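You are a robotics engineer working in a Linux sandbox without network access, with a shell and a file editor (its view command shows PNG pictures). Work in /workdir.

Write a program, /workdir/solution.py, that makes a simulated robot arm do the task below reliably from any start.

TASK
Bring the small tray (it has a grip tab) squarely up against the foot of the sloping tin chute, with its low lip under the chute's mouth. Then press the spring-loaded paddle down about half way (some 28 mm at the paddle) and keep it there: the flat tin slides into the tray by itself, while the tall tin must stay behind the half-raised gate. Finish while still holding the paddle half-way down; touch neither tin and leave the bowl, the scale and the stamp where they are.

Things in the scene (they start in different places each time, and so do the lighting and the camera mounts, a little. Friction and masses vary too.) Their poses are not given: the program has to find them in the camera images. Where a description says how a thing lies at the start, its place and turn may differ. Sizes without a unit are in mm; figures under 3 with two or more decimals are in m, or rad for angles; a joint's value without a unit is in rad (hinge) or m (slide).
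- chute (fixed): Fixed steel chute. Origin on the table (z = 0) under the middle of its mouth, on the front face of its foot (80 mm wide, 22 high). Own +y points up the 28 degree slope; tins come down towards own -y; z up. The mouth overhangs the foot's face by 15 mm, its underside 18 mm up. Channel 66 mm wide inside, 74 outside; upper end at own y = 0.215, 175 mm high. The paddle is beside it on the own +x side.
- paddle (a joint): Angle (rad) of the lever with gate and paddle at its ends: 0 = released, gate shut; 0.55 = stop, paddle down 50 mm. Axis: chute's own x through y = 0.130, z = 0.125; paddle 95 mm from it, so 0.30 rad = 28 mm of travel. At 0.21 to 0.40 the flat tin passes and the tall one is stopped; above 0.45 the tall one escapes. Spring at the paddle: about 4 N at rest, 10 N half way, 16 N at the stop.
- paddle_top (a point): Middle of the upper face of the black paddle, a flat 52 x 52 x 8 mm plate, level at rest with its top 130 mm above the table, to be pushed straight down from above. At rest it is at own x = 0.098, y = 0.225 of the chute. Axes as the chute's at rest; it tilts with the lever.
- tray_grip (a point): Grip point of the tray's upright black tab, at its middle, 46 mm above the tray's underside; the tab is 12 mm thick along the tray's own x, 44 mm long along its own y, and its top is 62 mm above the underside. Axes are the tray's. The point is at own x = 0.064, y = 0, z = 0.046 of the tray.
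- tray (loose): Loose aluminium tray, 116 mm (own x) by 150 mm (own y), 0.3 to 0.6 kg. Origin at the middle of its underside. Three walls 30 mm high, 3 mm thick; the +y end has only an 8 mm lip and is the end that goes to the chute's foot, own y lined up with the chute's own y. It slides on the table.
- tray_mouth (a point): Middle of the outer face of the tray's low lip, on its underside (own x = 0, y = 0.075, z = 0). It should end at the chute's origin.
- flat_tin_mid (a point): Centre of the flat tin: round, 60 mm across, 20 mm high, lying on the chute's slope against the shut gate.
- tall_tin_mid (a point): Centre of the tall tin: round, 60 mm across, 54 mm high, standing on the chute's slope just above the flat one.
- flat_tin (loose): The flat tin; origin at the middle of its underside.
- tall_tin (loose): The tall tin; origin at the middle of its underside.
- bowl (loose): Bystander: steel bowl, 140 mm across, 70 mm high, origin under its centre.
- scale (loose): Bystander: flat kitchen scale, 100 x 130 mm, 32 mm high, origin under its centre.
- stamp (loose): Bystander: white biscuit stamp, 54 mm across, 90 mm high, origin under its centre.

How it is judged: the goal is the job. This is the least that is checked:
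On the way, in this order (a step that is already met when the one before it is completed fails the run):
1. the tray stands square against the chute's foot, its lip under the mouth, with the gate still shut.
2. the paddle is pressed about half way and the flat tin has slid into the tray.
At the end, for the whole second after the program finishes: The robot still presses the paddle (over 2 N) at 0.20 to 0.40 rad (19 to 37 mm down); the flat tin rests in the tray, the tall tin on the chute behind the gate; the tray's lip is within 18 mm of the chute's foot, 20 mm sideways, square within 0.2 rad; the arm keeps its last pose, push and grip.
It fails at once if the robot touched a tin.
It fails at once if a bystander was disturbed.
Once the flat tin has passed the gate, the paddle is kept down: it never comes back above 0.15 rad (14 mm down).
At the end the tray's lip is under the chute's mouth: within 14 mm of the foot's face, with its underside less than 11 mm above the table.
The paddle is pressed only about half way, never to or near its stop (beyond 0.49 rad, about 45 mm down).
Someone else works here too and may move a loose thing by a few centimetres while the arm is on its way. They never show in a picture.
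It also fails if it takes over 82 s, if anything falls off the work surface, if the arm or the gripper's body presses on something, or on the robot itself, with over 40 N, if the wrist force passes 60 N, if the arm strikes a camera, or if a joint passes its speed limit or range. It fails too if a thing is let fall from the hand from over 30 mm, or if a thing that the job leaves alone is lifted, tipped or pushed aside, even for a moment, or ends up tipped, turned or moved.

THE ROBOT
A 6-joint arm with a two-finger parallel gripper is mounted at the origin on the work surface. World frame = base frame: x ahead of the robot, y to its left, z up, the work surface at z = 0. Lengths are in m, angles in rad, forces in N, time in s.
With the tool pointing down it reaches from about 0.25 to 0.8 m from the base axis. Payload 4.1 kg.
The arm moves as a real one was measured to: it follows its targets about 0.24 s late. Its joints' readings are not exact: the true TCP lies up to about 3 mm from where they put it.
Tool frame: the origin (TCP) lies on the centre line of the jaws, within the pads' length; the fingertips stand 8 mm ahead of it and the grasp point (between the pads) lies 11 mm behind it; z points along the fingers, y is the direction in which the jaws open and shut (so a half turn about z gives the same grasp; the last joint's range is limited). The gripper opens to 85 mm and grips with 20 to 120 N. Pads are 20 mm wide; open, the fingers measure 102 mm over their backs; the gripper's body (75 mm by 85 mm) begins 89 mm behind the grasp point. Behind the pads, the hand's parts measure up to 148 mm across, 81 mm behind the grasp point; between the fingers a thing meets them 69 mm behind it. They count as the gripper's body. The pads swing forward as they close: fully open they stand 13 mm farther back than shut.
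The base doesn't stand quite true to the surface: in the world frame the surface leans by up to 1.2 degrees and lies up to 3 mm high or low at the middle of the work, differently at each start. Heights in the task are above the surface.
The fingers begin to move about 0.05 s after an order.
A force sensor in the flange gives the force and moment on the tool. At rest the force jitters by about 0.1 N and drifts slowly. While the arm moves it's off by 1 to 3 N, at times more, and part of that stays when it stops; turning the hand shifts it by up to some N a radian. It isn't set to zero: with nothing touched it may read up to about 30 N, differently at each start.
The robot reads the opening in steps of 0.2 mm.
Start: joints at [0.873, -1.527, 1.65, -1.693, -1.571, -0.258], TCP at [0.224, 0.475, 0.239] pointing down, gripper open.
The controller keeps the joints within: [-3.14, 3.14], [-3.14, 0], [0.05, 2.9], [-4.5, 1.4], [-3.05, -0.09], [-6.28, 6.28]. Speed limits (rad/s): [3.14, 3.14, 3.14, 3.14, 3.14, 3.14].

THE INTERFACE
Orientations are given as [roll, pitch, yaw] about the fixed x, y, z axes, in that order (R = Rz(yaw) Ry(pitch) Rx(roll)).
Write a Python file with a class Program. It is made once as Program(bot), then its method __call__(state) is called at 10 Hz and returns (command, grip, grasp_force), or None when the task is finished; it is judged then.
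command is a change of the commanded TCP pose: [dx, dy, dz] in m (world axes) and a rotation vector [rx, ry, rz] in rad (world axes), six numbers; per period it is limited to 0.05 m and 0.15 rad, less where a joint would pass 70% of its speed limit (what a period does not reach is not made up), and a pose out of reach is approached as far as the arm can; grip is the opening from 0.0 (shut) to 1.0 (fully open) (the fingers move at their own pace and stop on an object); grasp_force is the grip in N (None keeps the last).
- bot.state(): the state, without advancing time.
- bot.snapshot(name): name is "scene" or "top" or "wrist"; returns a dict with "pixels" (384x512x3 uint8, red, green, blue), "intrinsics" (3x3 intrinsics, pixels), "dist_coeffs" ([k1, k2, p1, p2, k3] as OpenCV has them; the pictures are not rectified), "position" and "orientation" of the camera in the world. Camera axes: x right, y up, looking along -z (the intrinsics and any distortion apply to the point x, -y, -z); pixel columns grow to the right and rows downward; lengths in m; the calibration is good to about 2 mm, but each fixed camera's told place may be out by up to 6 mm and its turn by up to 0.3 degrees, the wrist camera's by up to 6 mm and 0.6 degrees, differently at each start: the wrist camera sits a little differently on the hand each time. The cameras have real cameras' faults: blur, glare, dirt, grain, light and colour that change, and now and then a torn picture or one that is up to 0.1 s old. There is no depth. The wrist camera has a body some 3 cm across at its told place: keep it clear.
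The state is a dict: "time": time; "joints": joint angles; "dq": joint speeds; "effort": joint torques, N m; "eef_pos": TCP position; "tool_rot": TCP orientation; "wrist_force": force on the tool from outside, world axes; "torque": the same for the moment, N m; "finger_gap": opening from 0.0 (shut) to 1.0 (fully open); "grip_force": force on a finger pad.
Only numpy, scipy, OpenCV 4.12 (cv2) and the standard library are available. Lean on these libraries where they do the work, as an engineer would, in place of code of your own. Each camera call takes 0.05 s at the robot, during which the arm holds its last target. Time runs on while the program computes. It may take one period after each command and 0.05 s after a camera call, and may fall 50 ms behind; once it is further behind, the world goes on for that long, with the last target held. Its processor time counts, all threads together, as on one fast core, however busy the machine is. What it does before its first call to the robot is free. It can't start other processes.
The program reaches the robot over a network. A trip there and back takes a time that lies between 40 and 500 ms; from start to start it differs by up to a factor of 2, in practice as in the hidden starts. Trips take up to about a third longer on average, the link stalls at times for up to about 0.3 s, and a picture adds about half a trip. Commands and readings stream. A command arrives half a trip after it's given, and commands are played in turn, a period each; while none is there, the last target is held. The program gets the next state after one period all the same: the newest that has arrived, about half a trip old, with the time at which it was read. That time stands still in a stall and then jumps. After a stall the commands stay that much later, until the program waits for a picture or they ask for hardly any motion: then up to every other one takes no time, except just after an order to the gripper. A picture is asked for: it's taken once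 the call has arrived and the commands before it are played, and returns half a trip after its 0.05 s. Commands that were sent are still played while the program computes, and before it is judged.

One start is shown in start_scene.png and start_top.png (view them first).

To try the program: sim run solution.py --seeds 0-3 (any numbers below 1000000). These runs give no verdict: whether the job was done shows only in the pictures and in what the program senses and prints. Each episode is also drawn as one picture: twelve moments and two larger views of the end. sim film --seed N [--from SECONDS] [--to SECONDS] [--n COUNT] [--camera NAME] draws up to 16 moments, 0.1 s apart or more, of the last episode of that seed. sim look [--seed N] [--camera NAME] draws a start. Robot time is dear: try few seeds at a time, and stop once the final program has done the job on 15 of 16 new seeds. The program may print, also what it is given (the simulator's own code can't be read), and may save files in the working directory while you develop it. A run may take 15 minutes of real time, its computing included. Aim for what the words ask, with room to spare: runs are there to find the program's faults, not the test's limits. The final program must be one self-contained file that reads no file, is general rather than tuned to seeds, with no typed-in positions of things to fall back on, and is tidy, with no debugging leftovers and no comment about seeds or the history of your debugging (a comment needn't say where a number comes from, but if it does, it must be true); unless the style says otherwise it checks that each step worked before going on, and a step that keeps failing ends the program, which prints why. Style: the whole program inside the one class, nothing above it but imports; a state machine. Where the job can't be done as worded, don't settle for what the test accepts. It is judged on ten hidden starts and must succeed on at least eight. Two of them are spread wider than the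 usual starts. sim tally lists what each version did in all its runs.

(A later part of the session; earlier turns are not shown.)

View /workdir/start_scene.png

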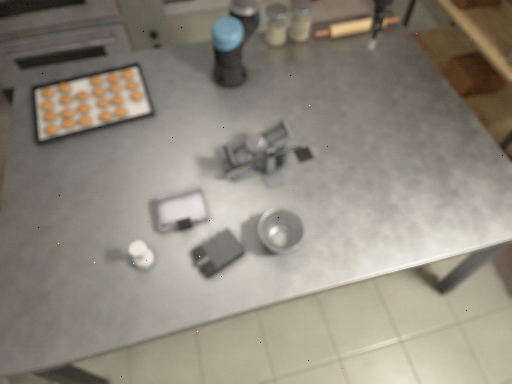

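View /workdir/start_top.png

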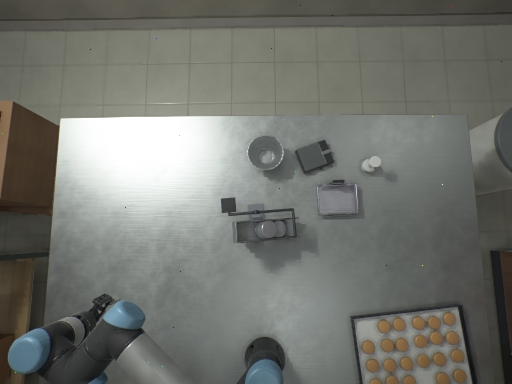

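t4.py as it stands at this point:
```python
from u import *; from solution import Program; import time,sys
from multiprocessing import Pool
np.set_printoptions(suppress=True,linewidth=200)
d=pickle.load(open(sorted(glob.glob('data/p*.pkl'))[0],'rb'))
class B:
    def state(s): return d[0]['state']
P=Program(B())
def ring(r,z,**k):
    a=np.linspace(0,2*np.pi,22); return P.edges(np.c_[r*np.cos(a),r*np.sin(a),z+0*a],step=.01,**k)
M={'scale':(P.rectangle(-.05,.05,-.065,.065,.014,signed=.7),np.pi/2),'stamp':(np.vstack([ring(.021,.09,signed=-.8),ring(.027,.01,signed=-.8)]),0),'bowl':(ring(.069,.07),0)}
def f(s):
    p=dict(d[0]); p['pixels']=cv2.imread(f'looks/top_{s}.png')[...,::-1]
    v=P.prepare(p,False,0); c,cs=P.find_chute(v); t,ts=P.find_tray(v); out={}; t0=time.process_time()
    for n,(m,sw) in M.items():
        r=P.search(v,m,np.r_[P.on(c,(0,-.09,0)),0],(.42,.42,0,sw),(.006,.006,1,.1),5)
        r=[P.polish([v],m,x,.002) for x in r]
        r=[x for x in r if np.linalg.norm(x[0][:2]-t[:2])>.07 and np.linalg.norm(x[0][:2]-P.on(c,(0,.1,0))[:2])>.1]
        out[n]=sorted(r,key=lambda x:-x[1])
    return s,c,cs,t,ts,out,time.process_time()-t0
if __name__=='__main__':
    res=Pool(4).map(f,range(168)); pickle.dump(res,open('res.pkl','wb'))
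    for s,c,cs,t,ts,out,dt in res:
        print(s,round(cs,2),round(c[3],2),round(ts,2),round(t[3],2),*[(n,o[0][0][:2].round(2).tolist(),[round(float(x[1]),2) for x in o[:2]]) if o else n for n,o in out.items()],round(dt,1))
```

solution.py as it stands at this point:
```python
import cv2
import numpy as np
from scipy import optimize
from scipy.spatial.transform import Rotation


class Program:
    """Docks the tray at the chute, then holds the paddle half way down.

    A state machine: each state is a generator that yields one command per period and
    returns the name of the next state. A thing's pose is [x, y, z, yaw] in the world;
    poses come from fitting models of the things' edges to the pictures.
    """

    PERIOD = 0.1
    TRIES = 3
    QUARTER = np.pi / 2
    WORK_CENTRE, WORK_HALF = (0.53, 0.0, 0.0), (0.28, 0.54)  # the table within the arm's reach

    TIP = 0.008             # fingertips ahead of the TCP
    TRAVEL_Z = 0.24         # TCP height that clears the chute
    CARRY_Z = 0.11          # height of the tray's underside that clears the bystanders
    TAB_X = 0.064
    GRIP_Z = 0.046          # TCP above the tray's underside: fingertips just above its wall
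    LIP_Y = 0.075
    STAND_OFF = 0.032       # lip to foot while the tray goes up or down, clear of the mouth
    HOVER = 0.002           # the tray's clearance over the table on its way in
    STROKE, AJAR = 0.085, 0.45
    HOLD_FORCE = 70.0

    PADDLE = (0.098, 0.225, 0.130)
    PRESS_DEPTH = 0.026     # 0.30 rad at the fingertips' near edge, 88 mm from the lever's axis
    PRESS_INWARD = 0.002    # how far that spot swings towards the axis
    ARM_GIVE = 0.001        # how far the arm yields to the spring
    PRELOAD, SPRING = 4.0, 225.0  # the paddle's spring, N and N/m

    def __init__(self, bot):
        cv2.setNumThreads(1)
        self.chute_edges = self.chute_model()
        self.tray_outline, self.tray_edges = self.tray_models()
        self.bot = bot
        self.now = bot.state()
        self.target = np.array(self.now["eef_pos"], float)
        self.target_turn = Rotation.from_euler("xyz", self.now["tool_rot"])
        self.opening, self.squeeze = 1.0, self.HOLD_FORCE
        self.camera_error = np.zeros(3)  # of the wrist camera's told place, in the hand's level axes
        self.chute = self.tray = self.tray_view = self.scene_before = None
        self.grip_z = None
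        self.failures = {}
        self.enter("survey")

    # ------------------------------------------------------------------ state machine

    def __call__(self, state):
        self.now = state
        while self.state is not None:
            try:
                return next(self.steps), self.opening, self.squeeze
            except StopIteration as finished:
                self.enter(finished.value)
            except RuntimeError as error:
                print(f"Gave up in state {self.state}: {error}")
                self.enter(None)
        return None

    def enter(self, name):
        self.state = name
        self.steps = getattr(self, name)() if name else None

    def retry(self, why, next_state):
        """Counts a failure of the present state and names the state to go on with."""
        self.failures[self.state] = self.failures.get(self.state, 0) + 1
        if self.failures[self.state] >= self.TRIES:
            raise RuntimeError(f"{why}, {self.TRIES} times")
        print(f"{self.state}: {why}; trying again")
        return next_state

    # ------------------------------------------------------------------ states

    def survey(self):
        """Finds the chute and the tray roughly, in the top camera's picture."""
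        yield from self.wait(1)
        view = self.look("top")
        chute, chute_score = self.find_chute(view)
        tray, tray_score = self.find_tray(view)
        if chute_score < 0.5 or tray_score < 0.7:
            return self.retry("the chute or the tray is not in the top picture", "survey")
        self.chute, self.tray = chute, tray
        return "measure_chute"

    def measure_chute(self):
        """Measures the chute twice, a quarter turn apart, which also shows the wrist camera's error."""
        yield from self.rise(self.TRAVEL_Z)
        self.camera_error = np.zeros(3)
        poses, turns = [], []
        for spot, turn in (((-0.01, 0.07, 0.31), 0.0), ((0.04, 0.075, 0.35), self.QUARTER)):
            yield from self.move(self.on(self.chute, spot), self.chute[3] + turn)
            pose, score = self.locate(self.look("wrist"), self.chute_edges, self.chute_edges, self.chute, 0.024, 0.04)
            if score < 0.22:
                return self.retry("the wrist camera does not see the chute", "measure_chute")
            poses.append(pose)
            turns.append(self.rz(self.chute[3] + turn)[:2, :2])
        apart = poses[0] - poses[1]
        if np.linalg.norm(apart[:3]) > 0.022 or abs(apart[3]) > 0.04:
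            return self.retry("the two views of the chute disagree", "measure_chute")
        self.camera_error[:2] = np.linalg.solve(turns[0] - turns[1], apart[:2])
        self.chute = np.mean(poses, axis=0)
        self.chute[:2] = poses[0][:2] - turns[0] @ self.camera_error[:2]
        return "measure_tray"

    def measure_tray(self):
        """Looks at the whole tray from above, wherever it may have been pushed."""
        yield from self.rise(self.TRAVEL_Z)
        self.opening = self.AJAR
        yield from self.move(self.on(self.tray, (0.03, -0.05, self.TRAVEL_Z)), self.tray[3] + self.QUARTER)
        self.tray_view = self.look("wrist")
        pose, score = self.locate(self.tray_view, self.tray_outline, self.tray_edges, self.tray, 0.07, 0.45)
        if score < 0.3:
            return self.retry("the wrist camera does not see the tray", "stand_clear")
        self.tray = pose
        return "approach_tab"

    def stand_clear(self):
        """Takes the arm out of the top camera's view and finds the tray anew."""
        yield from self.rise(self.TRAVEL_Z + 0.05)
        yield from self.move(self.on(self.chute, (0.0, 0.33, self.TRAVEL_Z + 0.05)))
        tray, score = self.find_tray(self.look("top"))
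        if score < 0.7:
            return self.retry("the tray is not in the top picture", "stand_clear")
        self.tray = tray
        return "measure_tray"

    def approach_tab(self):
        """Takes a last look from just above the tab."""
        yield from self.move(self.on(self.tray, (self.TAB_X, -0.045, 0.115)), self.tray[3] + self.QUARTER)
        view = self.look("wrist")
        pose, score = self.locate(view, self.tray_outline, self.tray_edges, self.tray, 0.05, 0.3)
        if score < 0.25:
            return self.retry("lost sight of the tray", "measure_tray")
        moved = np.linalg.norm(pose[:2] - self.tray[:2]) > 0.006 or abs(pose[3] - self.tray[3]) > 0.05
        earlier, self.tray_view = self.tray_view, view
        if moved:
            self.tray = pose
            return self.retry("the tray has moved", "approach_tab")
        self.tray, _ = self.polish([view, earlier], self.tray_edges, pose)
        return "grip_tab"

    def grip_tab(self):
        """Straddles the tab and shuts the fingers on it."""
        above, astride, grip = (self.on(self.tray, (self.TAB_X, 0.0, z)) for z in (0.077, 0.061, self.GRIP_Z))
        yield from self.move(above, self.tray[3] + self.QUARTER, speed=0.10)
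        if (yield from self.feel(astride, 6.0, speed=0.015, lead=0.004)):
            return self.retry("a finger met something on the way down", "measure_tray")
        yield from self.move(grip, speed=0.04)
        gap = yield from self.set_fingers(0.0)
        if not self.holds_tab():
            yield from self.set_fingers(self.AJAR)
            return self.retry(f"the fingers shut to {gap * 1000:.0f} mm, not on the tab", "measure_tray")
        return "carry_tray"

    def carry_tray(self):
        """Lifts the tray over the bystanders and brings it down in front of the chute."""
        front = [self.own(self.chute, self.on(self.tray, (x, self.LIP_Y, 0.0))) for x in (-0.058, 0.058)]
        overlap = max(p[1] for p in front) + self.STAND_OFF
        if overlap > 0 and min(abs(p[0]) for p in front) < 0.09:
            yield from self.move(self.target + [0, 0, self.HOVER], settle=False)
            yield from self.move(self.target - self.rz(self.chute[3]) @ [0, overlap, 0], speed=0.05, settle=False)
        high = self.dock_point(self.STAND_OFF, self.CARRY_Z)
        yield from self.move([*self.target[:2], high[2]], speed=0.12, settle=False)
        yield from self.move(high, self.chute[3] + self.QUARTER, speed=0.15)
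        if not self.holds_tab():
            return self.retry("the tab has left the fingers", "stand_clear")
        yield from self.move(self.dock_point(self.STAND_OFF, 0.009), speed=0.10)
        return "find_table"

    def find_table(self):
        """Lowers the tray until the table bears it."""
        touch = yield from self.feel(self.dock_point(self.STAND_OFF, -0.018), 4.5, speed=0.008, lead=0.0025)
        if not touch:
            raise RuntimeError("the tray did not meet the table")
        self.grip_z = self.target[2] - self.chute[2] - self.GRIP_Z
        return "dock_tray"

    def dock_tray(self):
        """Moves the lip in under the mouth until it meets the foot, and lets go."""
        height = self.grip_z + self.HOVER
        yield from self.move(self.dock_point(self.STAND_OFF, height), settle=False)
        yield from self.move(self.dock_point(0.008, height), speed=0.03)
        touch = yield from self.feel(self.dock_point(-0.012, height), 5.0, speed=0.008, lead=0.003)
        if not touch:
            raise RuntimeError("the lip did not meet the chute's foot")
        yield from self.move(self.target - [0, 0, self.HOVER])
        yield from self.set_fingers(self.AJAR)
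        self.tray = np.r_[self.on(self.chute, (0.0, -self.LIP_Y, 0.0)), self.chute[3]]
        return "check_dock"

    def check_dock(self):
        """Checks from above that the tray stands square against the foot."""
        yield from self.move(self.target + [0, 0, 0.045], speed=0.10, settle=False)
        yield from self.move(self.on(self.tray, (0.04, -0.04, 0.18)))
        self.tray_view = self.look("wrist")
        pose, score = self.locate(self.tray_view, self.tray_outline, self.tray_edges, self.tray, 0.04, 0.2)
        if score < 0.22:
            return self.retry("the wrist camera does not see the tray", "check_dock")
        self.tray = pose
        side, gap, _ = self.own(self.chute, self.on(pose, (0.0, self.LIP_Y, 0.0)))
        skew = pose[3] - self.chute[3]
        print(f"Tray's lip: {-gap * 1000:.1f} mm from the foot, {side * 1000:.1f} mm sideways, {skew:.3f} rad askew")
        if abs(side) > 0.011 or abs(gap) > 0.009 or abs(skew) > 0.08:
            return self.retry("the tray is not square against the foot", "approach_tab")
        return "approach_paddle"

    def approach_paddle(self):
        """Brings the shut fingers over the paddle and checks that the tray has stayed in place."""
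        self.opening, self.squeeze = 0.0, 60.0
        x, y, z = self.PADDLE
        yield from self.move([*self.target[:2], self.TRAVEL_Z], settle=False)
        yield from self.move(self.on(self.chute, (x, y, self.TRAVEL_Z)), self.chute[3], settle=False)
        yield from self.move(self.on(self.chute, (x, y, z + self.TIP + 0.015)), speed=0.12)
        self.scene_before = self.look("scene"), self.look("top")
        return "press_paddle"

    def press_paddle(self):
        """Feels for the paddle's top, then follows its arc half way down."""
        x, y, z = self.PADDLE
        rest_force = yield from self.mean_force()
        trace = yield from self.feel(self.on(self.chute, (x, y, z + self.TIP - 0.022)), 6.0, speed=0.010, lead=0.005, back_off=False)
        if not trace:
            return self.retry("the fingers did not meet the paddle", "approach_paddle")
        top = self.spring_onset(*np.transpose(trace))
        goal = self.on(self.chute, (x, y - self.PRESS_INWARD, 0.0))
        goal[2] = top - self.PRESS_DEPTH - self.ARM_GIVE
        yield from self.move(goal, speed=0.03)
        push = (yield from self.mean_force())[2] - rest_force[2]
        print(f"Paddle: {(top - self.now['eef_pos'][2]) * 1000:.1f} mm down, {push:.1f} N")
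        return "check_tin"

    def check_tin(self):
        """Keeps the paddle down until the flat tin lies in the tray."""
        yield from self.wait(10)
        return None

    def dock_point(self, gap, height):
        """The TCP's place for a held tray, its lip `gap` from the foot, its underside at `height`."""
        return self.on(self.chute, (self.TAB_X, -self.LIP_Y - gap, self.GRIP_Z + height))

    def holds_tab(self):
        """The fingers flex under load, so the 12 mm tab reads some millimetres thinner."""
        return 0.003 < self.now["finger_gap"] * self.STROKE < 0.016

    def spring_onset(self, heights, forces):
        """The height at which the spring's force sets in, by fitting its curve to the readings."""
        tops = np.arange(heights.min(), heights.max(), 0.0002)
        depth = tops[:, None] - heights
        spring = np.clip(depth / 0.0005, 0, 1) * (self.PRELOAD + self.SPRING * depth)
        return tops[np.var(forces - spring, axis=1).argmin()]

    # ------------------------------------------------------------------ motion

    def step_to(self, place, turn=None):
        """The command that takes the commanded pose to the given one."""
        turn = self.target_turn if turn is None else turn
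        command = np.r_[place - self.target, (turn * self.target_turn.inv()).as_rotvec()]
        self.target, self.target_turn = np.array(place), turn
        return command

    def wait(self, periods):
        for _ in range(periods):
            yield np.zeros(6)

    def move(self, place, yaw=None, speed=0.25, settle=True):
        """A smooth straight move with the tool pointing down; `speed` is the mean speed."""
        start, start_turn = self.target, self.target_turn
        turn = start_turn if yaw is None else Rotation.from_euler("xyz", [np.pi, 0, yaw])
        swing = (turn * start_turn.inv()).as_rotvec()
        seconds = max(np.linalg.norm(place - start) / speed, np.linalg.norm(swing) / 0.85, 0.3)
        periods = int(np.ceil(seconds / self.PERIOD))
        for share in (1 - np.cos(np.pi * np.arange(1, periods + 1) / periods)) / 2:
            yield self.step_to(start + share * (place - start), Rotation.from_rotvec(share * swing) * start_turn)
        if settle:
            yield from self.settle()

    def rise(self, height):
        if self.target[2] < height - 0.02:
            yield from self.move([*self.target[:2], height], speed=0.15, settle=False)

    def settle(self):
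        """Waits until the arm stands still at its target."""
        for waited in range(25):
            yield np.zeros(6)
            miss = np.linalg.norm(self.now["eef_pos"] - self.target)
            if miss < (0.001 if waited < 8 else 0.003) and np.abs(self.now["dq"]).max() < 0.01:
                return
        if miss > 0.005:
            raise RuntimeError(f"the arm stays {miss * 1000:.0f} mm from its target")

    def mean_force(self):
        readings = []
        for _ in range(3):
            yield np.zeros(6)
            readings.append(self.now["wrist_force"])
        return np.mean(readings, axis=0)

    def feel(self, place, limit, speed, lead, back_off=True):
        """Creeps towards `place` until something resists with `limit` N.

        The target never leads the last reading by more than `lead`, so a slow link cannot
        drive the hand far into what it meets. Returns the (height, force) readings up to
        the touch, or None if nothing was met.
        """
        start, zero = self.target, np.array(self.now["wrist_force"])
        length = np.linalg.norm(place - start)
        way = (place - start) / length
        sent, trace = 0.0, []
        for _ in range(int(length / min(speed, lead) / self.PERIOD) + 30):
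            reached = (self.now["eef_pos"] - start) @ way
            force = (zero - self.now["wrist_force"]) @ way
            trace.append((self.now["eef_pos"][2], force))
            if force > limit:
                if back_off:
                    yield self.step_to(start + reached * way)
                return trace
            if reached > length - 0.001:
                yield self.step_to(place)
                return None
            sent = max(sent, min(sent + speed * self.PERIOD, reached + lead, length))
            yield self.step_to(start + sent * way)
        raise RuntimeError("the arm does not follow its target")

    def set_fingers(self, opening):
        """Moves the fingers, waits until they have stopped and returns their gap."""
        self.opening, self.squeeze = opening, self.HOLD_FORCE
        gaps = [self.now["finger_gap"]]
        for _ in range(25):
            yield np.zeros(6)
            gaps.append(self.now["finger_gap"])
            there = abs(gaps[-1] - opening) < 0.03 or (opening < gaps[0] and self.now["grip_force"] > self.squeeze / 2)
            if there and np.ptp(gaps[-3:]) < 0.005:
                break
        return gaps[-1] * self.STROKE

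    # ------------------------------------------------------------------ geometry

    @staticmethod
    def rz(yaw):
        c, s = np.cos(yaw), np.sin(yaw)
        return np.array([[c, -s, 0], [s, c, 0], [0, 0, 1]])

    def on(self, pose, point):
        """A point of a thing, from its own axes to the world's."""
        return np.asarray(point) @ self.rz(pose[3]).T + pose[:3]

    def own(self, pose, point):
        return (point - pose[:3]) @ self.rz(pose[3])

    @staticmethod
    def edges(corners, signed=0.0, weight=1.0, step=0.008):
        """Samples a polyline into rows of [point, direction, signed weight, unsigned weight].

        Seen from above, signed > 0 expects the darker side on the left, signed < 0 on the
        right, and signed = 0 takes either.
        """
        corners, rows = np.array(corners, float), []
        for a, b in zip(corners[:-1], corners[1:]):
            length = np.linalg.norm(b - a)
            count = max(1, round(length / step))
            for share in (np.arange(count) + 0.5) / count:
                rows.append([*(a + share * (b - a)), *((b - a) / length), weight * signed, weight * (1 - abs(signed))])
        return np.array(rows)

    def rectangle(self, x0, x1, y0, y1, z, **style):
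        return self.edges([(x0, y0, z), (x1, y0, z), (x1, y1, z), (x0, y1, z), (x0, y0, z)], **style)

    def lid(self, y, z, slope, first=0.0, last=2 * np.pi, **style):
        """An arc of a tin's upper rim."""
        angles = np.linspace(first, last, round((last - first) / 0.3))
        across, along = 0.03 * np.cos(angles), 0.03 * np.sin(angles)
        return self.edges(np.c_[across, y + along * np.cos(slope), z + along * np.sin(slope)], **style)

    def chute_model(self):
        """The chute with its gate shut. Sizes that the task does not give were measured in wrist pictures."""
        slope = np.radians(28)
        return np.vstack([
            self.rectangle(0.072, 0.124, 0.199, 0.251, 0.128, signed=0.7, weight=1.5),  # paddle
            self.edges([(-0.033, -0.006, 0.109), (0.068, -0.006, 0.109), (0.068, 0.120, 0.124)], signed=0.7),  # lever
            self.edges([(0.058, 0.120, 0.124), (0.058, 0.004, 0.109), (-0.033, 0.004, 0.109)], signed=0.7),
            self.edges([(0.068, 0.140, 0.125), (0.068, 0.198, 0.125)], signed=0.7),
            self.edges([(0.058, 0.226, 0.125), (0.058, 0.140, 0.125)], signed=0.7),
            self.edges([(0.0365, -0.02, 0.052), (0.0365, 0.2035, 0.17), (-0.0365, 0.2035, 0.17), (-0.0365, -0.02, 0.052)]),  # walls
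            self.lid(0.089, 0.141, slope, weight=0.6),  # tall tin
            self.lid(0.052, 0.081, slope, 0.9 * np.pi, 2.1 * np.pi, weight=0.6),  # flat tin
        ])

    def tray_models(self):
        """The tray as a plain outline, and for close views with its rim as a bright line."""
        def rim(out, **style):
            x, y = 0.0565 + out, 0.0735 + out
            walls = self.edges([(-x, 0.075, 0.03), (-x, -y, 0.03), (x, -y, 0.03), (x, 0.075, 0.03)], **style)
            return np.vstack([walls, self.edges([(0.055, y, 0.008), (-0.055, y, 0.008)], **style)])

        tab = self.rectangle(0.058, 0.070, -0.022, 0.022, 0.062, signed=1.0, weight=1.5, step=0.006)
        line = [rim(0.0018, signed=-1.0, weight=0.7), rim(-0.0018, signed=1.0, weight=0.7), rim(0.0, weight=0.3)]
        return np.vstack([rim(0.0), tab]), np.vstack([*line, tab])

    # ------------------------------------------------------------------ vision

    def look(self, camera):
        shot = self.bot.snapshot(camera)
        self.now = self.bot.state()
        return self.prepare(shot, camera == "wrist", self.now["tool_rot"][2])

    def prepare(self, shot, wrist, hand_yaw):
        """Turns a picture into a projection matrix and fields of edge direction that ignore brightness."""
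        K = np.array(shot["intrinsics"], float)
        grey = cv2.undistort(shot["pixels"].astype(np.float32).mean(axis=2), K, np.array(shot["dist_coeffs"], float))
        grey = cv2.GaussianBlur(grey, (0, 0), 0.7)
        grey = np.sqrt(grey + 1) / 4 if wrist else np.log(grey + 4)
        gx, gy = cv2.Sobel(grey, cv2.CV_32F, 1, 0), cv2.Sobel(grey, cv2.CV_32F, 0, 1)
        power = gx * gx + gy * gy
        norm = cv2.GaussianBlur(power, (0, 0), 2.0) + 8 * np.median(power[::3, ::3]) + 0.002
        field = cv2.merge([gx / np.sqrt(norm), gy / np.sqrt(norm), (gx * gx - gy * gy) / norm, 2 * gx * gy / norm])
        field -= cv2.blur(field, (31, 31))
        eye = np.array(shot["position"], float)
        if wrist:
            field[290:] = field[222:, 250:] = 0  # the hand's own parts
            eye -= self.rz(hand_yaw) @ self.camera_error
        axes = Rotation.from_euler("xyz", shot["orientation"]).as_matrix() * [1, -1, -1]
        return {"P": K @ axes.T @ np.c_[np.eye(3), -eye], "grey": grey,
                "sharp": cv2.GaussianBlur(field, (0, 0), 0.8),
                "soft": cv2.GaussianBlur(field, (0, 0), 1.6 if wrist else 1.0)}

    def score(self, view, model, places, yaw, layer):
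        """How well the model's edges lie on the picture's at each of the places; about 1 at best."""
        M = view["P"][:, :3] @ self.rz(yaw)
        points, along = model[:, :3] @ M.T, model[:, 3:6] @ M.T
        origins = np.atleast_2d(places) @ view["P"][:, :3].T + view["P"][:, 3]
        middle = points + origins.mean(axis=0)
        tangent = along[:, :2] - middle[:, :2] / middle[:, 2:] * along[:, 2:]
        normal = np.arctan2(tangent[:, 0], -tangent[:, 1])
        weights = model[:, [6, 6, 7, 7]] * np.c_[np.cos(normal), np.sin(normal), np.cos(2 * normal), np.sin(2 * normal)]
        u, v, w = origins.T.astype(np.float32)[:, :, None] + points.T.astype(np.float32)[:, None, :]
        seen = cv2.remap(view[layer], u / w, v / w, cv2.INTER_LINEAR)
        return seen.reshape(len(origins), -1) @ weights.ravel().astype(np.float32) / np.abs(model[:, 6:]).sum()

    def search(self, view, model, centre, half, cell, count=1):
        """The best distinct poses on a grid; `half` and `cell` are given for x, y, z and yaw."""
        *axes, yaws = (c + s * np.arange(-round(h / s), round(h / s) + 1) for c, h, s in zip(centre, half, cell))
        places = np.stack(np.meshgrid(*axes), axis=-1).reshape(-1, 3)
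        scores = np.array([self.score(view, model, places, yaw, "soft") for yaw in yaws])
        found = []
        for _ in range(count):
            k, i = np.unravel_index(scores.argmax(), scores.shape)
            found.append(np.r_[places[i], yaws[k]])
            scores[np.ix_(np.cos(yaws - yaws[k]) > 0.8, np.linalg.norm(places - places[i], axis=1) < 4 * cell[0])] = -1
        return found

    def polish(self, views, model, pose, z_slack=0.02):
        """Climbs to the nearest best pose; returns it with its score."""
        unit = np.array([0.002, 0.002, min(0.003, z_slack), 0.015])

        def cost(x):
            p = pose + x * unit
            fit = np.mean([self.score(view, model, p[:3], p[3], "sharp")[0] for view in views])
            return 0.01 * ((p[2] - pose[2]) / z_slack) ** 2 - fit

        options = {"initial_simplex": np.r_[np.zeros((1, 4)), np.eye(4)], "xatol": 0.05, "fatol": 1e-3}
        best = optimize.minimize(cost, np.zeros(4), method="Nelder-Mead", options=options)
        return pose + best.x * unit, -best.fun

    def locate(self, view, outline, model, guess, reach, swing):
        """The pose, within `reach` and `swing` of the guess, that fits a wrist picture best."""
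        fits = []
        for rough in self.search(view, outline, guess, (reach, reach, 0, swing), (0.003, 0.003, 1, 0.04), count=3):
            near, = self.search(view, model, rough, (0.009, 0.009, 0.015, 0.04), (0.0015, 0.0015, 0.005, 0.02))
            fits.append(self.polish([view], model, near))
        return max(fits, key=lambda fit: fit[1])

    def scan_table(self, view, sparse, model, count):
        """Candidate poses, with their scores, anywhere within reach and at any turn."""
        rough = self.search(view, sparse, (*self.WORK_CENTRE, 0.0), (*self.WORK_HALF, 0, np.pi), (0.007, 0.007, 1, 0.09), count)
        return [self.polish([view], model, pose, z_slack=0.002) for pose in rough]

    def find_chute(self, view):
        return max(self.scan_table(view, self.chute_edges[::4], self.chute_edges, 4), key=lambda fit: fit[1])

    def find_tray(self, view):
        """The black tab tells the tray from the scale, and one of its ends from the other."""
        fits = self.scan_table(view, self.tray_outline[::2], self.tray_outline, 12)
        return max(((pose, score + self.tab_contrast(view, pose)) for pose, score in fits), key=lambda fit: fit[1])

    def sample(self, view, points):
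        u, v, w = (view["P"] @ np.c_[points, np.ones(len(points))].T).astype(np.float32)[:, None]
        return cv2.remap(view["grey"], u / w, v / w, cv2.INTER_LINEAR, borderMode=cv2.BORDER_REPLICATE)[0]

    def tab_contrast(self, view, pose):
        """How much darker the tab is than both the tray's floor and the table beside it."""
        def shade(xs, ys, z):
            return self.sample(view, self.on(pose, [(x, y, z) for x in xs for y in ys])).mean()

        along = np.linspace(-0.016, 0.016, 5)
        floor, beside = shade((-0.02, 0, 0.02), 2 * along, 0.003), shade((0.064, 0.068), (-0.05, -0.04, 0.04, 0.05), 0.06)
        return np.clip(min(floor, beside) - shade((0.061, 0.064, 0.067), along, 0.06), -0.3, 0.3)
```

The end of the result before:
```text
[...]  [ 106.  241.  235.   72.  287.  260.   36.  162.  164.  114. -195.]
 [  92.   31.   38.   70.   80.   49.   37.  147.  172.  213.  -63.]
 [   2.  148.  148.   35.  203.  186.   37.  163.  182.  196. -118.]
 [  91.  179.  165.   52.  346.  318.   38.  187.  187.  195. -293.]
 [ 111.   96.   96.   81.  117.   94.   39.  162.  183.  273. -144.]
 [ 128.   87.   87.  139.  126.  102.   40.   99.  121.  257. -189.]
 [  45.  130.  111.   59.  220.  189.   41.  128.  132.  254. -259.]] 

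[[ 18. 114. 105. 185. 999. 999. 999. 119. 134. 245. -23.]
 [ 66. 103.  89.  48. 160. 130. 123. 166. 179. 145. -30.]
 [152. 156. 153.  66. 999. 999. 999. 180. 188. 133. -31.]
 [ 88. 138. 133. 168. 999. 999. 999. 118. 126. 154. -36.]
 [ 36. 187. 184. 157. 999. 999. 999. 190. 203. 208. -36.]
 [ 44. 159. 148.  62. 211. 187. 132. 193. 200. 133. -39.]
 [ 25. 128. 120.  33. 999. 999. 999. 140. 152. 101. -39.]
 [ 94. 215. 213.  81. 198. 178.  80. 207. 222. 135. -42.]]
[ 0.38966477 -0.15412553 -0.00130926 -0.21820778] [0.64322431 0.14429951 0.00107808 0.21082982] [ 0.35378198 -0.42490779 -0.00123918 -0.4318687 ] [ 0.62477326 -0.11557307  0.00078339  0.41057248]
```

```bash
cd /workdir; python3 -c "
import cv2,numpy as np
im=[cv2.resize(cv2.imread(f'looks/top_{i}.png')[110:260,190:400],None,fx=4,fy=4,interpolation=cv2.INTER_CUBIC) for i in (114,9,138,18)]
cv2.imwrite('m.png',np.vstack([np.hstack(im[:2]),np.hstack(im[2:])]))"
```

View /workdir/m.png

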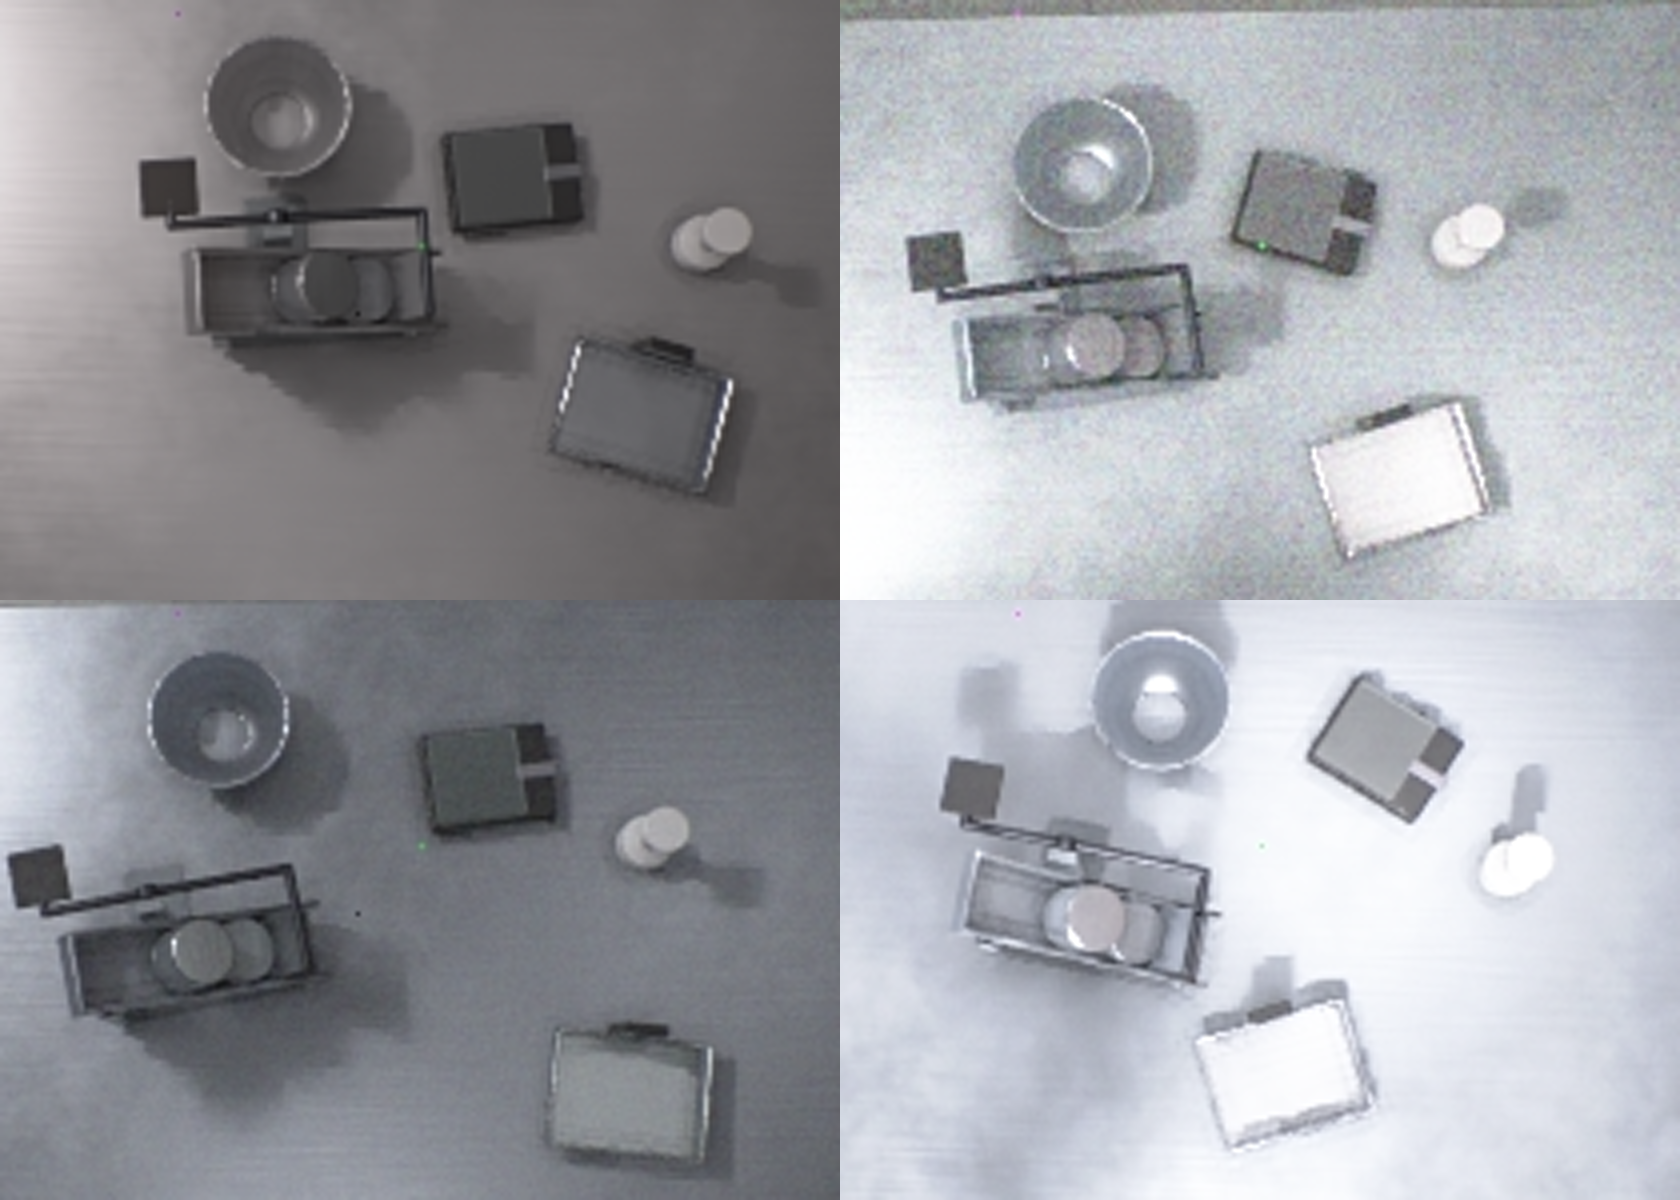

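```bash
cd /workdir; python3 - <<'E'
s=open('solution.py').read()
def rep(a,b):
    global s
    assert s.count(a)==1,a
    s=s.replace(a,b)
def between(a,b,new):
    global s
    i=s.index(a); j=s.index(b,i); s=s[:i]+new+s[j:]
rep("STROKE, AJAR = 0.085, 0.45","STROKE, AJAR = 0.085, 0.40")
rep('''    HOLD_FORCE = 70.0
''','''    HOLD_FORCE = 70.0
    SIDE_PLAY, SKEW_PLAY = 0.014, 0.08  # how far off the chute's line a bystander may force the tray
    ROOM = 0.012            # clearance sought between the tray and a bystander
''')
rep('''        self.bot = bot
''','''        self.bystander_kinds = self.bystander_models()
        self.tin_edges = self.ring(0.03, 0.023)
        self.tray_area = np.vstack([self.area(-0.058, 0.058, -0.075, 0.075), self.area(0.058, 0.070, -0.022, 0.022)])
        self.finger_area = self.area(0.070, 0.100, -0.016, 0.016)
        self.bot = bot
''')
rep('''        self.chute = self.tray = self.tray_view = self.scene_before = None
        self.grip_z = None
''','''        self.top_error = np.zeros(3)     # of places seen by the top camera, near the chute
        self.chute = self.tray = self.tray_view = None
        self.top_view = self.top_chute = self.views_before = None
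        self.entry = self.berth = None   # (side, skew) of the tray where it comes down, and where it ends
        self.crowded = False
        self.table_z = self.paddle_top = self.rest_force = None
''')
rep('''        self.chute, self.tray = chute, tray
        return "measure_chute"''','''        self.chute, self.tray = chute, tray
        self.top_view, self.top_chute = view, chute
        return "measure_chute"''')
rep('''        self.chute[:2] = poses[0][:2] - turns[0] @ self.camera_error[:2]
        return "measure_tray"
''','''        self.chute[:2] = poses[0][:2] - turns[0] @ self.camera_error[:2]
        middle = self.chute_edges[:, :3].mean(axis=0)
        self.top_error[:2] = (self.on(self.top_chute, middle) - self.on(self.chute, middle))[:2]
        return "plan_dock"

    def plan_dock(self):
        """Measures any bystander beside the dock and picks a way in that keeps clear of it."""
        near = []
        for kind, pose in self.find_bystanders(self.top_view):
            pose[:3] += [0, 0, self.chute[2]] - self.top_error
            if self.room([(kind, pose)], (0.0, 0.0), (0.0, self.STAND_OFF)) < 0.035:
                turn = self.chute[3] + self.QUARTER
                yield from self.move(pose[:3] + self.rz(turn) @ [-0.05, 0, 0.28], turn)
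                seen, score = self.locate(self.look("wrist"), kind["edges"], kind["edges"], pose, 0.03, 0.12)
                near.append((kind, seen if score > 0.35 else pose))
        self.entry, entry_room = self.best_line(near, (self.STAND_OFF, 0.020))
        self.berth, berth_room = self.best_line(near, (0.020, 0.010, 0.0))
        self.crowded = bool(near)
        if near:
            print(f"A bystander is beside the dock: {min(entry_room, berth_room) * 1000:.0f} mm to spare")
        if min(entry_room, berth_room) < 0:
            raise RuntimeError("a bystander leaves the tray no room at the chute's foot")
        return "measure_tray"
''')
between('''        high = self.dock_point(self.STAND_OFF, self.CARRY_Z)''','''    def check_dock''','''        high, turn = self.hand_at_dock(self.entry, self.STAND_OFF, self.chute[2] + self.CARRY_Z)
        yield from self.move([*self.target[:2], high[2]], speed=0.12, settle=False)
        yield from self.move(high, turn, speed=0.15)
        if not self.holds_tab():
            return self.retry("the tab has left the fingers", "stand_clear")
        return "find_table"

    def find_table(self):
        """Lowers the tray until the table bears it; beside a bystander, by feel from higher up."""
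        def at(height):
            return self.hand_at_dock(self.entry, self.STAND_OFF, self.chute[2] + height)[0]

        yield from self.move(at(0.042 if self.crowded else 0.009), speed=0.10)
        if self.crowded:
            if (yield from self.feel(at(0.009), 4.5, speed=0.015, lead=0.004)):
                yield from self.move(at(self.CARRY_Z), speed=0.10)
                raise RuntimeError("something is under the tray")
            yield from self.settle()
        if not (yield from self.feel(at(-0.018), 4.5, speed=0.008, lead=0.0025)):
            raise RuntimeError("the tray did not meet the table")
        self.table_z = self.target[2] - self.GRIP_Z
        return "dock_tray"

    def dock_tray(self):
        """Moves the lip in under the mouth until it meets the foot, sets the tray down and lets go."""
        height = self.table_z + self.HOVER
        yield from self.move(*self.hand_at_dock(self.entry, self.STAND_OFF, height), settle=False)
        yield from self.move(*self.hand_at_dock(self.berth, 0.009, height), speed=0.03)
        beyond, _ = self.hand_at_dock(self.berth, -0.012, height)
        if not (yield from self.feel(beyond, 4.5, speed=0.008, lead=0.003)):
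            raise RuntimeError("the lip did not meet the chute's foot")
        yield from self.move(self.target - [0, 0, self.HOVER])
        yield from self.set_fingers(self.AJAR)
        self.tray = self.docked(self.berth, 0.0, self.table_z)
        return "check_dock"

''')
rep("if abs(side) > 0.011 or abs(gap) > 0.009 or abs(skew) > 0.08:","if abs(side - self.berth[0]) > 0.009 or abs(gap) > 0.009 or abs(skew - self.berth[1]) > 0.07:")
between('''        self.scene_before = ''','''    def holds_tab''','''        self.views_before = [self.look("top"), self.look("scene")]
        if self.tray_has_moved(self.views_before):
            return self.retry("the tray has been moved from the foot", "measure_tray")
        return "feel_paddle"

    def feel_paddle(self):
        """Presses the paddle a little, short of opening the gate, to learn its height."""
        x, y, z = self.PADDLE
        self.rest_force = yield from self.mean_force()
        lowest = self.on(self.chute, (x, y, z + self.TIP - 0.022))
        trace = yield from self.feel(lowest, 5.5, speed=0.010, lead=0.005, back_off=False)
        if not trace:
            return self.retry("the fingers did not meet the paddle", "approach_paddle")
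        self.paddle_top = self.spring_onset(*np.transpose(trace))
        if abs(self.paddle_top - (self.chute[2] + z + self.TIP)) > 0.012:
            return self.retry("the paddle was not felt where it was seen", "approach_paddle")
        return "press_paddle"

    def press_paddle(self):
        """Follows the paddle's arc half way down."""
        x, y, _ = self.PADDLE
        goal = self.on(self.chute, (x, y - self.PRESS_INWARD, 0.0))
        goal[2] = self.paddle_top - self.PRESS_DEPTH - self.ARM_GIVE
        yield from self.move(goal, speed=0.03)
        push = ((yield from self.mean_force()) - self.rest_force)[2]
        print(f"Paddle: fingertips {(self.paddle_top - self.now['eef_pos'][2]) * 1000:.1f} mm down, {push:.1f} N")
        if not 5.0 < push < 18.0:
            raise RuntimeError(f"{push:.1f} N is not the spring's force half way down")
        return "check_tin"

    def check_tin(self):
        """Keeps the paddle down and looks for the flat tin; if it sticks, opens the gate a touch more."""
        yield from self.wait(6)
        if any(self.tin_gain(before, self.look(camera)) > 0.2 for before, camera in zip(self.views_before, ("top", "scene"))):
            print("Done: the flat tin is in the tray and the paddle is held")
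            return None
        again = self.retry("the flat tin is not seen in the tray", "check_tin")
        yield from self.move(self.target - [0, 0, 0.0015])
        return again

    # ------------------------------------------------------------------ docking and pressing

    def docked(self, line, gap, z):
        """The tray's pose with its lip `gap` from the foot; `line` is its (side, skew) to the chute."""
        side, skew = line
        yaw = self.chute[3] + skew
        centre = self.on(self.chute, (side, -gap, 0.0)) - self.rz(yaw) @ [0, self.LIP_Y, 0]
        return np.r_[centre[:2], z, yaw]

    def hand_at_dock(self, line, gap, z):
        """The TCP's place and yaw that hold the tray so."""
        tray = self.docked(line, gap, z)
        return self.on(tray, (self.TAB_X, 0.0, self.GRIP_Z)), tray[3] + self.QUARTER

    def distance(self, kind, pose, points):
        """From the nearest of the points to a bystander's outline, seen from above; negative inside it."""
        over = np.abs(self.own(pose, points)[:, :2]) - kind["half"]
        return (np.linalg.norm(np.maximum(over, 0), axis=1) + np.minimum(over.max(axis=1), 0)).min() - kind["radius"]

    def room(self, bystanders, line, gaps):
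        """The least clearance of the held tray, and of the fingers, at the given gaps from the foot."""
        least = np.inf
        for kind, pose in bystanders:
            area = np.vstack([self.tray_area, self.finger_area]) if kind["tall"] else self.tray_area
            least = min(least, *(self.distance(kind, pose, self.on(self.docked(line, gap, 0.0), area)) for gap in gaps))
        return least

    def best_line(self, bystanders, gaps):
        """The straightest (side, skew) that leaves room, with the room it leaves."""
        lines = [(side * self.SIDE_PLAY, skew * self.SKEW_PLAY) for side in np.linspace(-1, 1, 9) for skew in np.linspace(-1, 1, 9)]
        line = max(lines, key=lambda l: min(self.room(bystanders, l, gaps), self.ROOM) - 0.25 * abs(l[0]) - 0.03 * abs(l[1]))
        return line, self.room(bystanders, line, gaps)

''')
between('''    def lid(self''','''    def chute_model''','''    def ring(self, radius, z, y=0.0, slope=0.0, first=0.0, last=2 * np.pi, **style):
        angles = np.linspace(first, last, round((last - first) / 0.3))
        across, along = radius * np.cos(angles), radius * np.sin(angles)
        return self.edges(np.c_[across, y + along * np.cos(slope), z + along * np.sin(slope)], **style)

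    @staticmethod
    def area(x0, x1, y0, y1):
        """Points that cover a rectangle on the table."""
        xs, ys = (np.linspace(a, b, int((b - a) / 0.004) + 2) for a, b in ((x0, x1), (y0, y1)))
        return np.stack(np.meshgrid(xs, ys, [0.0]), axis=-1).reshape(-1, 3)

''')
rep("self.lid(0.089, 0.141, slope, weight=0.6)","self.ring(0.03, 0.141, 0.089, slope, weight=0.6)")
rep("self.lid(0.052, 0.081, slope,","self.ring(0.03, 0.081, 0.052, slope,")
rep('''    # ------------------------------------------------------------------ vision
''','''    def bystander_models(self):
        """Scale, bowl and stamp: edges, least score, outline (half sides, radius), and whether it reaches the fingers."""
        stamp = np.vstack([self.ring(0.021, 0.09, signed=-0.8), self.ring(0.027, 0.01, signed=-0.8)])
        scale = self.rectangle(-0.05, 0.05, -0.065, 0.065, 0.014, signed=0.7)
        return [
            {"edges": scale, "score": 0.60, "half": (0.05, 0.065), "radius": 0.0, "tall": False},
            {"edges": self.ring(0.069, 0.07), "score": 0.66, "half": (0.0, 0.0), "radius": 0.07, "tall": True},
            {"edges": stamp, "score": 0.70, "half": (0.0, 0.0), "radius": 0.027, "tall": True},
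        ]

    # ------------------------------------------------------------------ vision
''')
rep('''    def sample(self''','''    def find_bystanders(self, view):
        """The bystanders around the dock, as (kind, pose); none can overlap a thing already found."""
        taken = np.vstack([self.on(self.tray, self.tray_area), self.on(self.top_chute, self.area(-0.037, 0.037, 0.0, 0.215))])
        centre, found = np.r_[self.on(self.top_chute, (0.0, -0.09, 0.0)), 0.0], []
        for kind in self.bystander_kinds:
            swing = 0.0 if kind["radius"] else self.QUARTER
            rough = self.search(view, kind["edges"], centre, (0.22, 0.22, 0, swing), (0.006, 0.006, 1, 0.1), count=6)
            fits = sorted((self.polish([view], kind["edges"], pose, z_slack=0.002) for pose in rough), key=lambda fit: -fit[1])
            for pose, score in fits:
                if score > kind["score"] and self.distance(kind, pose, taken) > -0.008:
                    found.append((kind, pose))
                    x, y = np.add(kind["half"], 0.7 * kind["radius"])
                    taken = np.vstack([taken, self.on(pose, self.area(-x, x, -y, y))])
                    break
        return found

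    def tray_has_moved(self, views):
        """Whether the top and scene pictures show the tray clearly better somewhere off its place."""
        def best(view, centre, reach, swing):
            rough, = self.search(view, self.tray_outline, centre, (reach, reach, 0, swing), (0.003, 0.003, 1, 0.04))
            return self.score(view, self.tray_outline, rough[:3], rough[3], "soft")[0]

        centres = (self.tray + np.r_[self.top_error, 0.0], self.tray)
        gains = [best(view, centre, 0.06, 0.32) - best(view, centre, slack, 0.04) for view, centre, slack in zip(views, centres, (0.006, 0.012))]
        return gains[0] > 0.12 and gains[1] > 0.02

    def tin_gain(self, before, after):
        """How much better a tin's rim fits inside the tray than it did before the paddle was pressed."""
        places = self.on(self.tray, self.area(-0.035, 0.035, -0.055, 0.035))
        was, now = (self.score(view, self.tin_edges, places, 0.0, "sharp") for view in (before, after))
        return now.max() - was[now.argmax()]

    def sample(self''')
open('solution.py','w').write(s)
E
cat > t6.py <<'E'
from t4 import *
res=pickle.load(open('res.pkl','rb'))
def g(r):
    s,c,cs,t,ts,out,dt=r
    p=dict(d[0]); p['pixels']=cv2.imread(f'looks/top_{s}.png')[...,::-1]
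    P.chute=P.top_chute=c; P.tray=t; t0=time.process_time()
    b=P.find_bystanders(P.prepare(p,False,0)); near=[x for x in b if P.room([x],(0,0),(0,.032))<.06]
    if near: print(s,[(k['radius'],q.round(3),round(P.room([(k,q)],(0,0),(0,.032)),3)) for k,q in near],np.round(np.hstack(P.best_line(near,(.032,.02))+P.best_line(near,(.02,.01,0))),3),round(time.process_time()-t0,2),flush=True)
if __name__=='__main__': Pool(4).map(g,res)
E
cat > t7.py <<'E'
from t4 import *
for f in sorted(glob.glob('data/r*'))[int(sys.argv[1]):]:
    r=pickle.load(open(f,'rb')); S=r['S']; P.chute=r['chute']; P.tray=tr=r['tray']
    b=[p for p in S if p['st']=='approach_paddle'][-2:]; b.sort(key=lambda p:p['position'][0])
    vb=[P.prepare(p,False,0) for p in b]; va=[P.prepare(p,False,0) for p in S[-3:-1]]
    tc=P.find_chute(P.prepare(S[0],False,0))[0]; m=P.chute_edges[:,:3].mean(0); P.top_error[:2]=(P.on(tc,m)-P.on(P.chute,m))[:2]
    def best(view, centre, reach, swing):
        rough, = P.search(view, P.tray_outline, centre, (reach, reach, 0, swing), (0.003, 0.003, 1, 0.04))
        return P.score(view, P.tray_outline, rough[:3], rough[3], "soft")[0]
    G=[]
    for off in [(0,0),(.02,0),(0,.02),(-.014,.014),(0,.035)]:
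        t=tr+[*off,0,0]; G.append([round(float(best(v,c,.06,.32)-best(v,c,sl,.04)),2) for v,c,sl in zip(vb,(t+np.r_[P.top_error,0],t),(.006,.012))])
    sh=[P.own(tr,P.polish([v],P.tray_outline,tr+np.r_[P.top_error,0],.002)[0][:3])[1] for v in (vb[0],va[0])]
    print(f[-8:],'toperr',P.top_error[:2].round(4),'tin',[round(float(P.tin_gain(x,y)),2) for x,y in zip(vb,va)],'rev',[round(float(P.tin_gain(y,x)),2) for x,y in zip(vb,va)],G,'shift',round((sh[1]-sh[0])*1e3,1))
E
export OMP_NUM_THREADS=1; python3 t6.py; python3 t7.py -5
```

```text
22 [(0.07, array([ 0.783, -0.023, -0.   ,  0.002]), np.float64(0.038))] [0.    0.    0.04  0.    0.    0.038] 0.51
1 [(0.07, array([ 0.765,  0.015, -0.002, -0.006]), np.float64(0.023))] [0.    0.    0.023 0.    0.    0.023] 0.41
14 [(0.0, array([ 0.801, -0.242,  0.   ,  0.169]), np.float64(0.059))] [0.    0.    0.059 0.    0.    0.06 ] 0.44
40 [(0.07, array([ 0.729, -0.048, -0.001,  0.006]), np.float64(0.041))] [0.    0.    0.05  0.    0.    0.041] 0.4
9 [(0.0, array([ 0.725, -0.192, -0.   , -0.288]), np.float64(-0.008))] [-0.014 -0.08   0.013 -0.014 -0.08   0.014] 0.4
78 [(0.0, array([ 0.775, -0.253,  0.002,  0.157]), np.float64(0.042))] [0.    0.    0.042 0.    0.    0.048] 0.4
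81 [(0.07, array([ 0.771, -0.005, -0.002, -0.019]), np.float64(0.031))] [0.    0.    0.031 0.    0.    0.031] 0.4
49 [(0.0, array([ 0.753, -0.231,  0.001,  0.479]), np.float64(0.049)), (0.07, array([ 0.78 ,  0.022, -0.001,  0.011]), np.float64(0.05))] [0.    0.    0.049 0.    0.    0.05 ] 0.45
82 [(0.07, array([ 0.72 ,  0.062, -0.001,  0.028]), np.float64(0.055))] [0.    0.    0.062 0.    0.    0.055] 0.4
73 [(0.07, array([ 0.761, -0.007, -0.003,  0.028]), np.float64(0.02))] [0.   0.   0.02 0.   0.   0.02] 0.42
62 [(0.07, array([ 0.742,  0.06 , -0.   , -0.051]), np.float64(0.043))] [0.    0.    0.057 0.    0.    0.043] 0.59
63 [(0.07, array([ 0.713,  0.021,  0.   , -0.015]), np.float64(0.017))] [0.    0.    0.017 0.    0.    0.017] 0.57
88 [(0.07, array([ 0.715,  0.019, -0.   ,  0.031]), np.float64(0.045))] [0.    0.    0.059 0.    0.    0.045] 0.4
121 [(0.0, array([ 0.722, -0.237, -0.   ,  0.112]), np.float64(0.028))] [0.    0.    0.028 0.    0.    0.028] 0.42
101 [(0.0, array([ 0.766, -0.252,  0.001, -0.261]), np.float64(0.037)), (0.07, array([ 0.817, -0.022, -0.   , -0.006]), np.float64(0.056))] [0.    0.    0.037 0.    0.    0.04 ] 0.46
92 [(0.0, array([ 0.751, -0.19 ,  0.   ,  0.147]), np.float64(0.031)), (0.027, array([ 0.667, -0.388,  0.   , -0.002]), np.float64(0.049))] [0.    0.    0.035 0.    0.    0.031] 0.45
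114 [(0.0, array([ 0.759, -0.241,  0.002,  0.096]), np.float64(-0.013))] [-0.014 -0.08   0.006 -0.014 -0.08   0.005] 0.41
93 [(0.07, array([ 0.757, -0.036,  0.   ,  0.056]), np.float64(0.054))] [0.    0.    0.054 0.    0.    0.054] 0.4
115 [(0.0, array([ 0.758, -0.239,  0.001, -0.079]), np.float64(0.045))] [0.    0.    0.045 0.    0.    0.048] 0.38
116 [(0.07, array([ 0.782, -0.011, -0.   ,  0.091]), np.float64(0.009))] [-0.004  0.     0.012  0.     0.     0.014] 0.4
105 [(0.07, array([ 0.733, -0.051, -0.001,  0.068]), np.float64(0.018))] [0.    0.    0.018 0.    0.    0.018] 0.4
129 [(0.07, array([ 0.76 ,  0.009, -0.002,  0.008]), np.float64(0.025))] [0.    0.    0.025 0.    0.    0.025] 0.4
134 [(0.07, array([ 0.756,  0.018, -0.002,  0.007]), np.float64(0.049))] [0.    0.    0.051 0.    0.    0.049] 0.4
165 [(0.07, array([ 0.81 ,  0.016, -0.002,  0.016]), np.float64(0.038))] [0.    0.    0.043 0.    0.    0.038] 0.45
166 [(0.0, array([ 0.722, -0.237,  0.   ,  0.213]), np.float64(0.045))] [0.    0.    0.045 0.    0.    0.045] 0.43
138 [(0.0, array([ 0.759, -0.217,  0.   ,  0.116]), np.float64(0.022))] [0.    0.    0.022 0.    0.    0.023] 0.44
159 [(0.07, array([ 0.733, -0.003, -0.002,  0.017]), np.float64(0.047))] [0.    0.    0.06  0.    0.    0.047] 0.43
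161 [(0.07, array([ 0.679,  0.019, -0.001,  0.   ]), np.float64(0.042))] [0.    0.    0.055 0.    0.    0.042] 0.46
151 [(0.0, array([ 0.752, -0.218,  0.   , -0.379]), np.float64(0.046))] [0.    0.    0.046 0.    0.    0.051] 0.42
163 [(0.0, array([ 0.778, -0.243, -0.   , -0.009]), np.float64(0.059))] [0.    0.    0.059 0.    0.    0.061] 0.46
3698.pkl toperr [-0.0059  0.0073] tin [1.08, 0.33] rev [0.31, 0.38] [[0.02, 0.02], [0.43, 0.0], [0.14, 0.24], [0.18, 0.28], [0.45, 0.34]] shift 2.6
4209.pkl toperr [-0.0035 -0.0004] tin [1.04, 0.44] rev [0.31, 0.26] [[0.0, 0.0], [0.4, 0.0], [0.33, 0.22], [0.51, 0.22], [0.41, 0.29]] shift 0.0
4606.pkl toperr [0.0017 0.0007] tin [0.75, 0.59] rev [-0.04, -0.11] [[0.0, 0.08], [0.35, 0.07], [0.17, 0.14], [0.39, 0.33], [0.26, 0.29]] shift -0.3
5055.pkl toperr [0.0052 0.0008] tin [1.0, 0.42] rev [0.15, -0.25] [[0.0, 0.06], [0.28, 0.02], [0.26, 0.09], [0.41, 0.29], [0.36, 0.34]] shift -1.1
5535.pkl toperr [-0.0079  0.0001] tin [0.36, 0.46] rev [0.1, -0.06] [[0.0, 0.04], [0.35, 0.0], [0.18, 0.26], [0.62, 0.15], [0.39, 0.45]] shift -0.1
```

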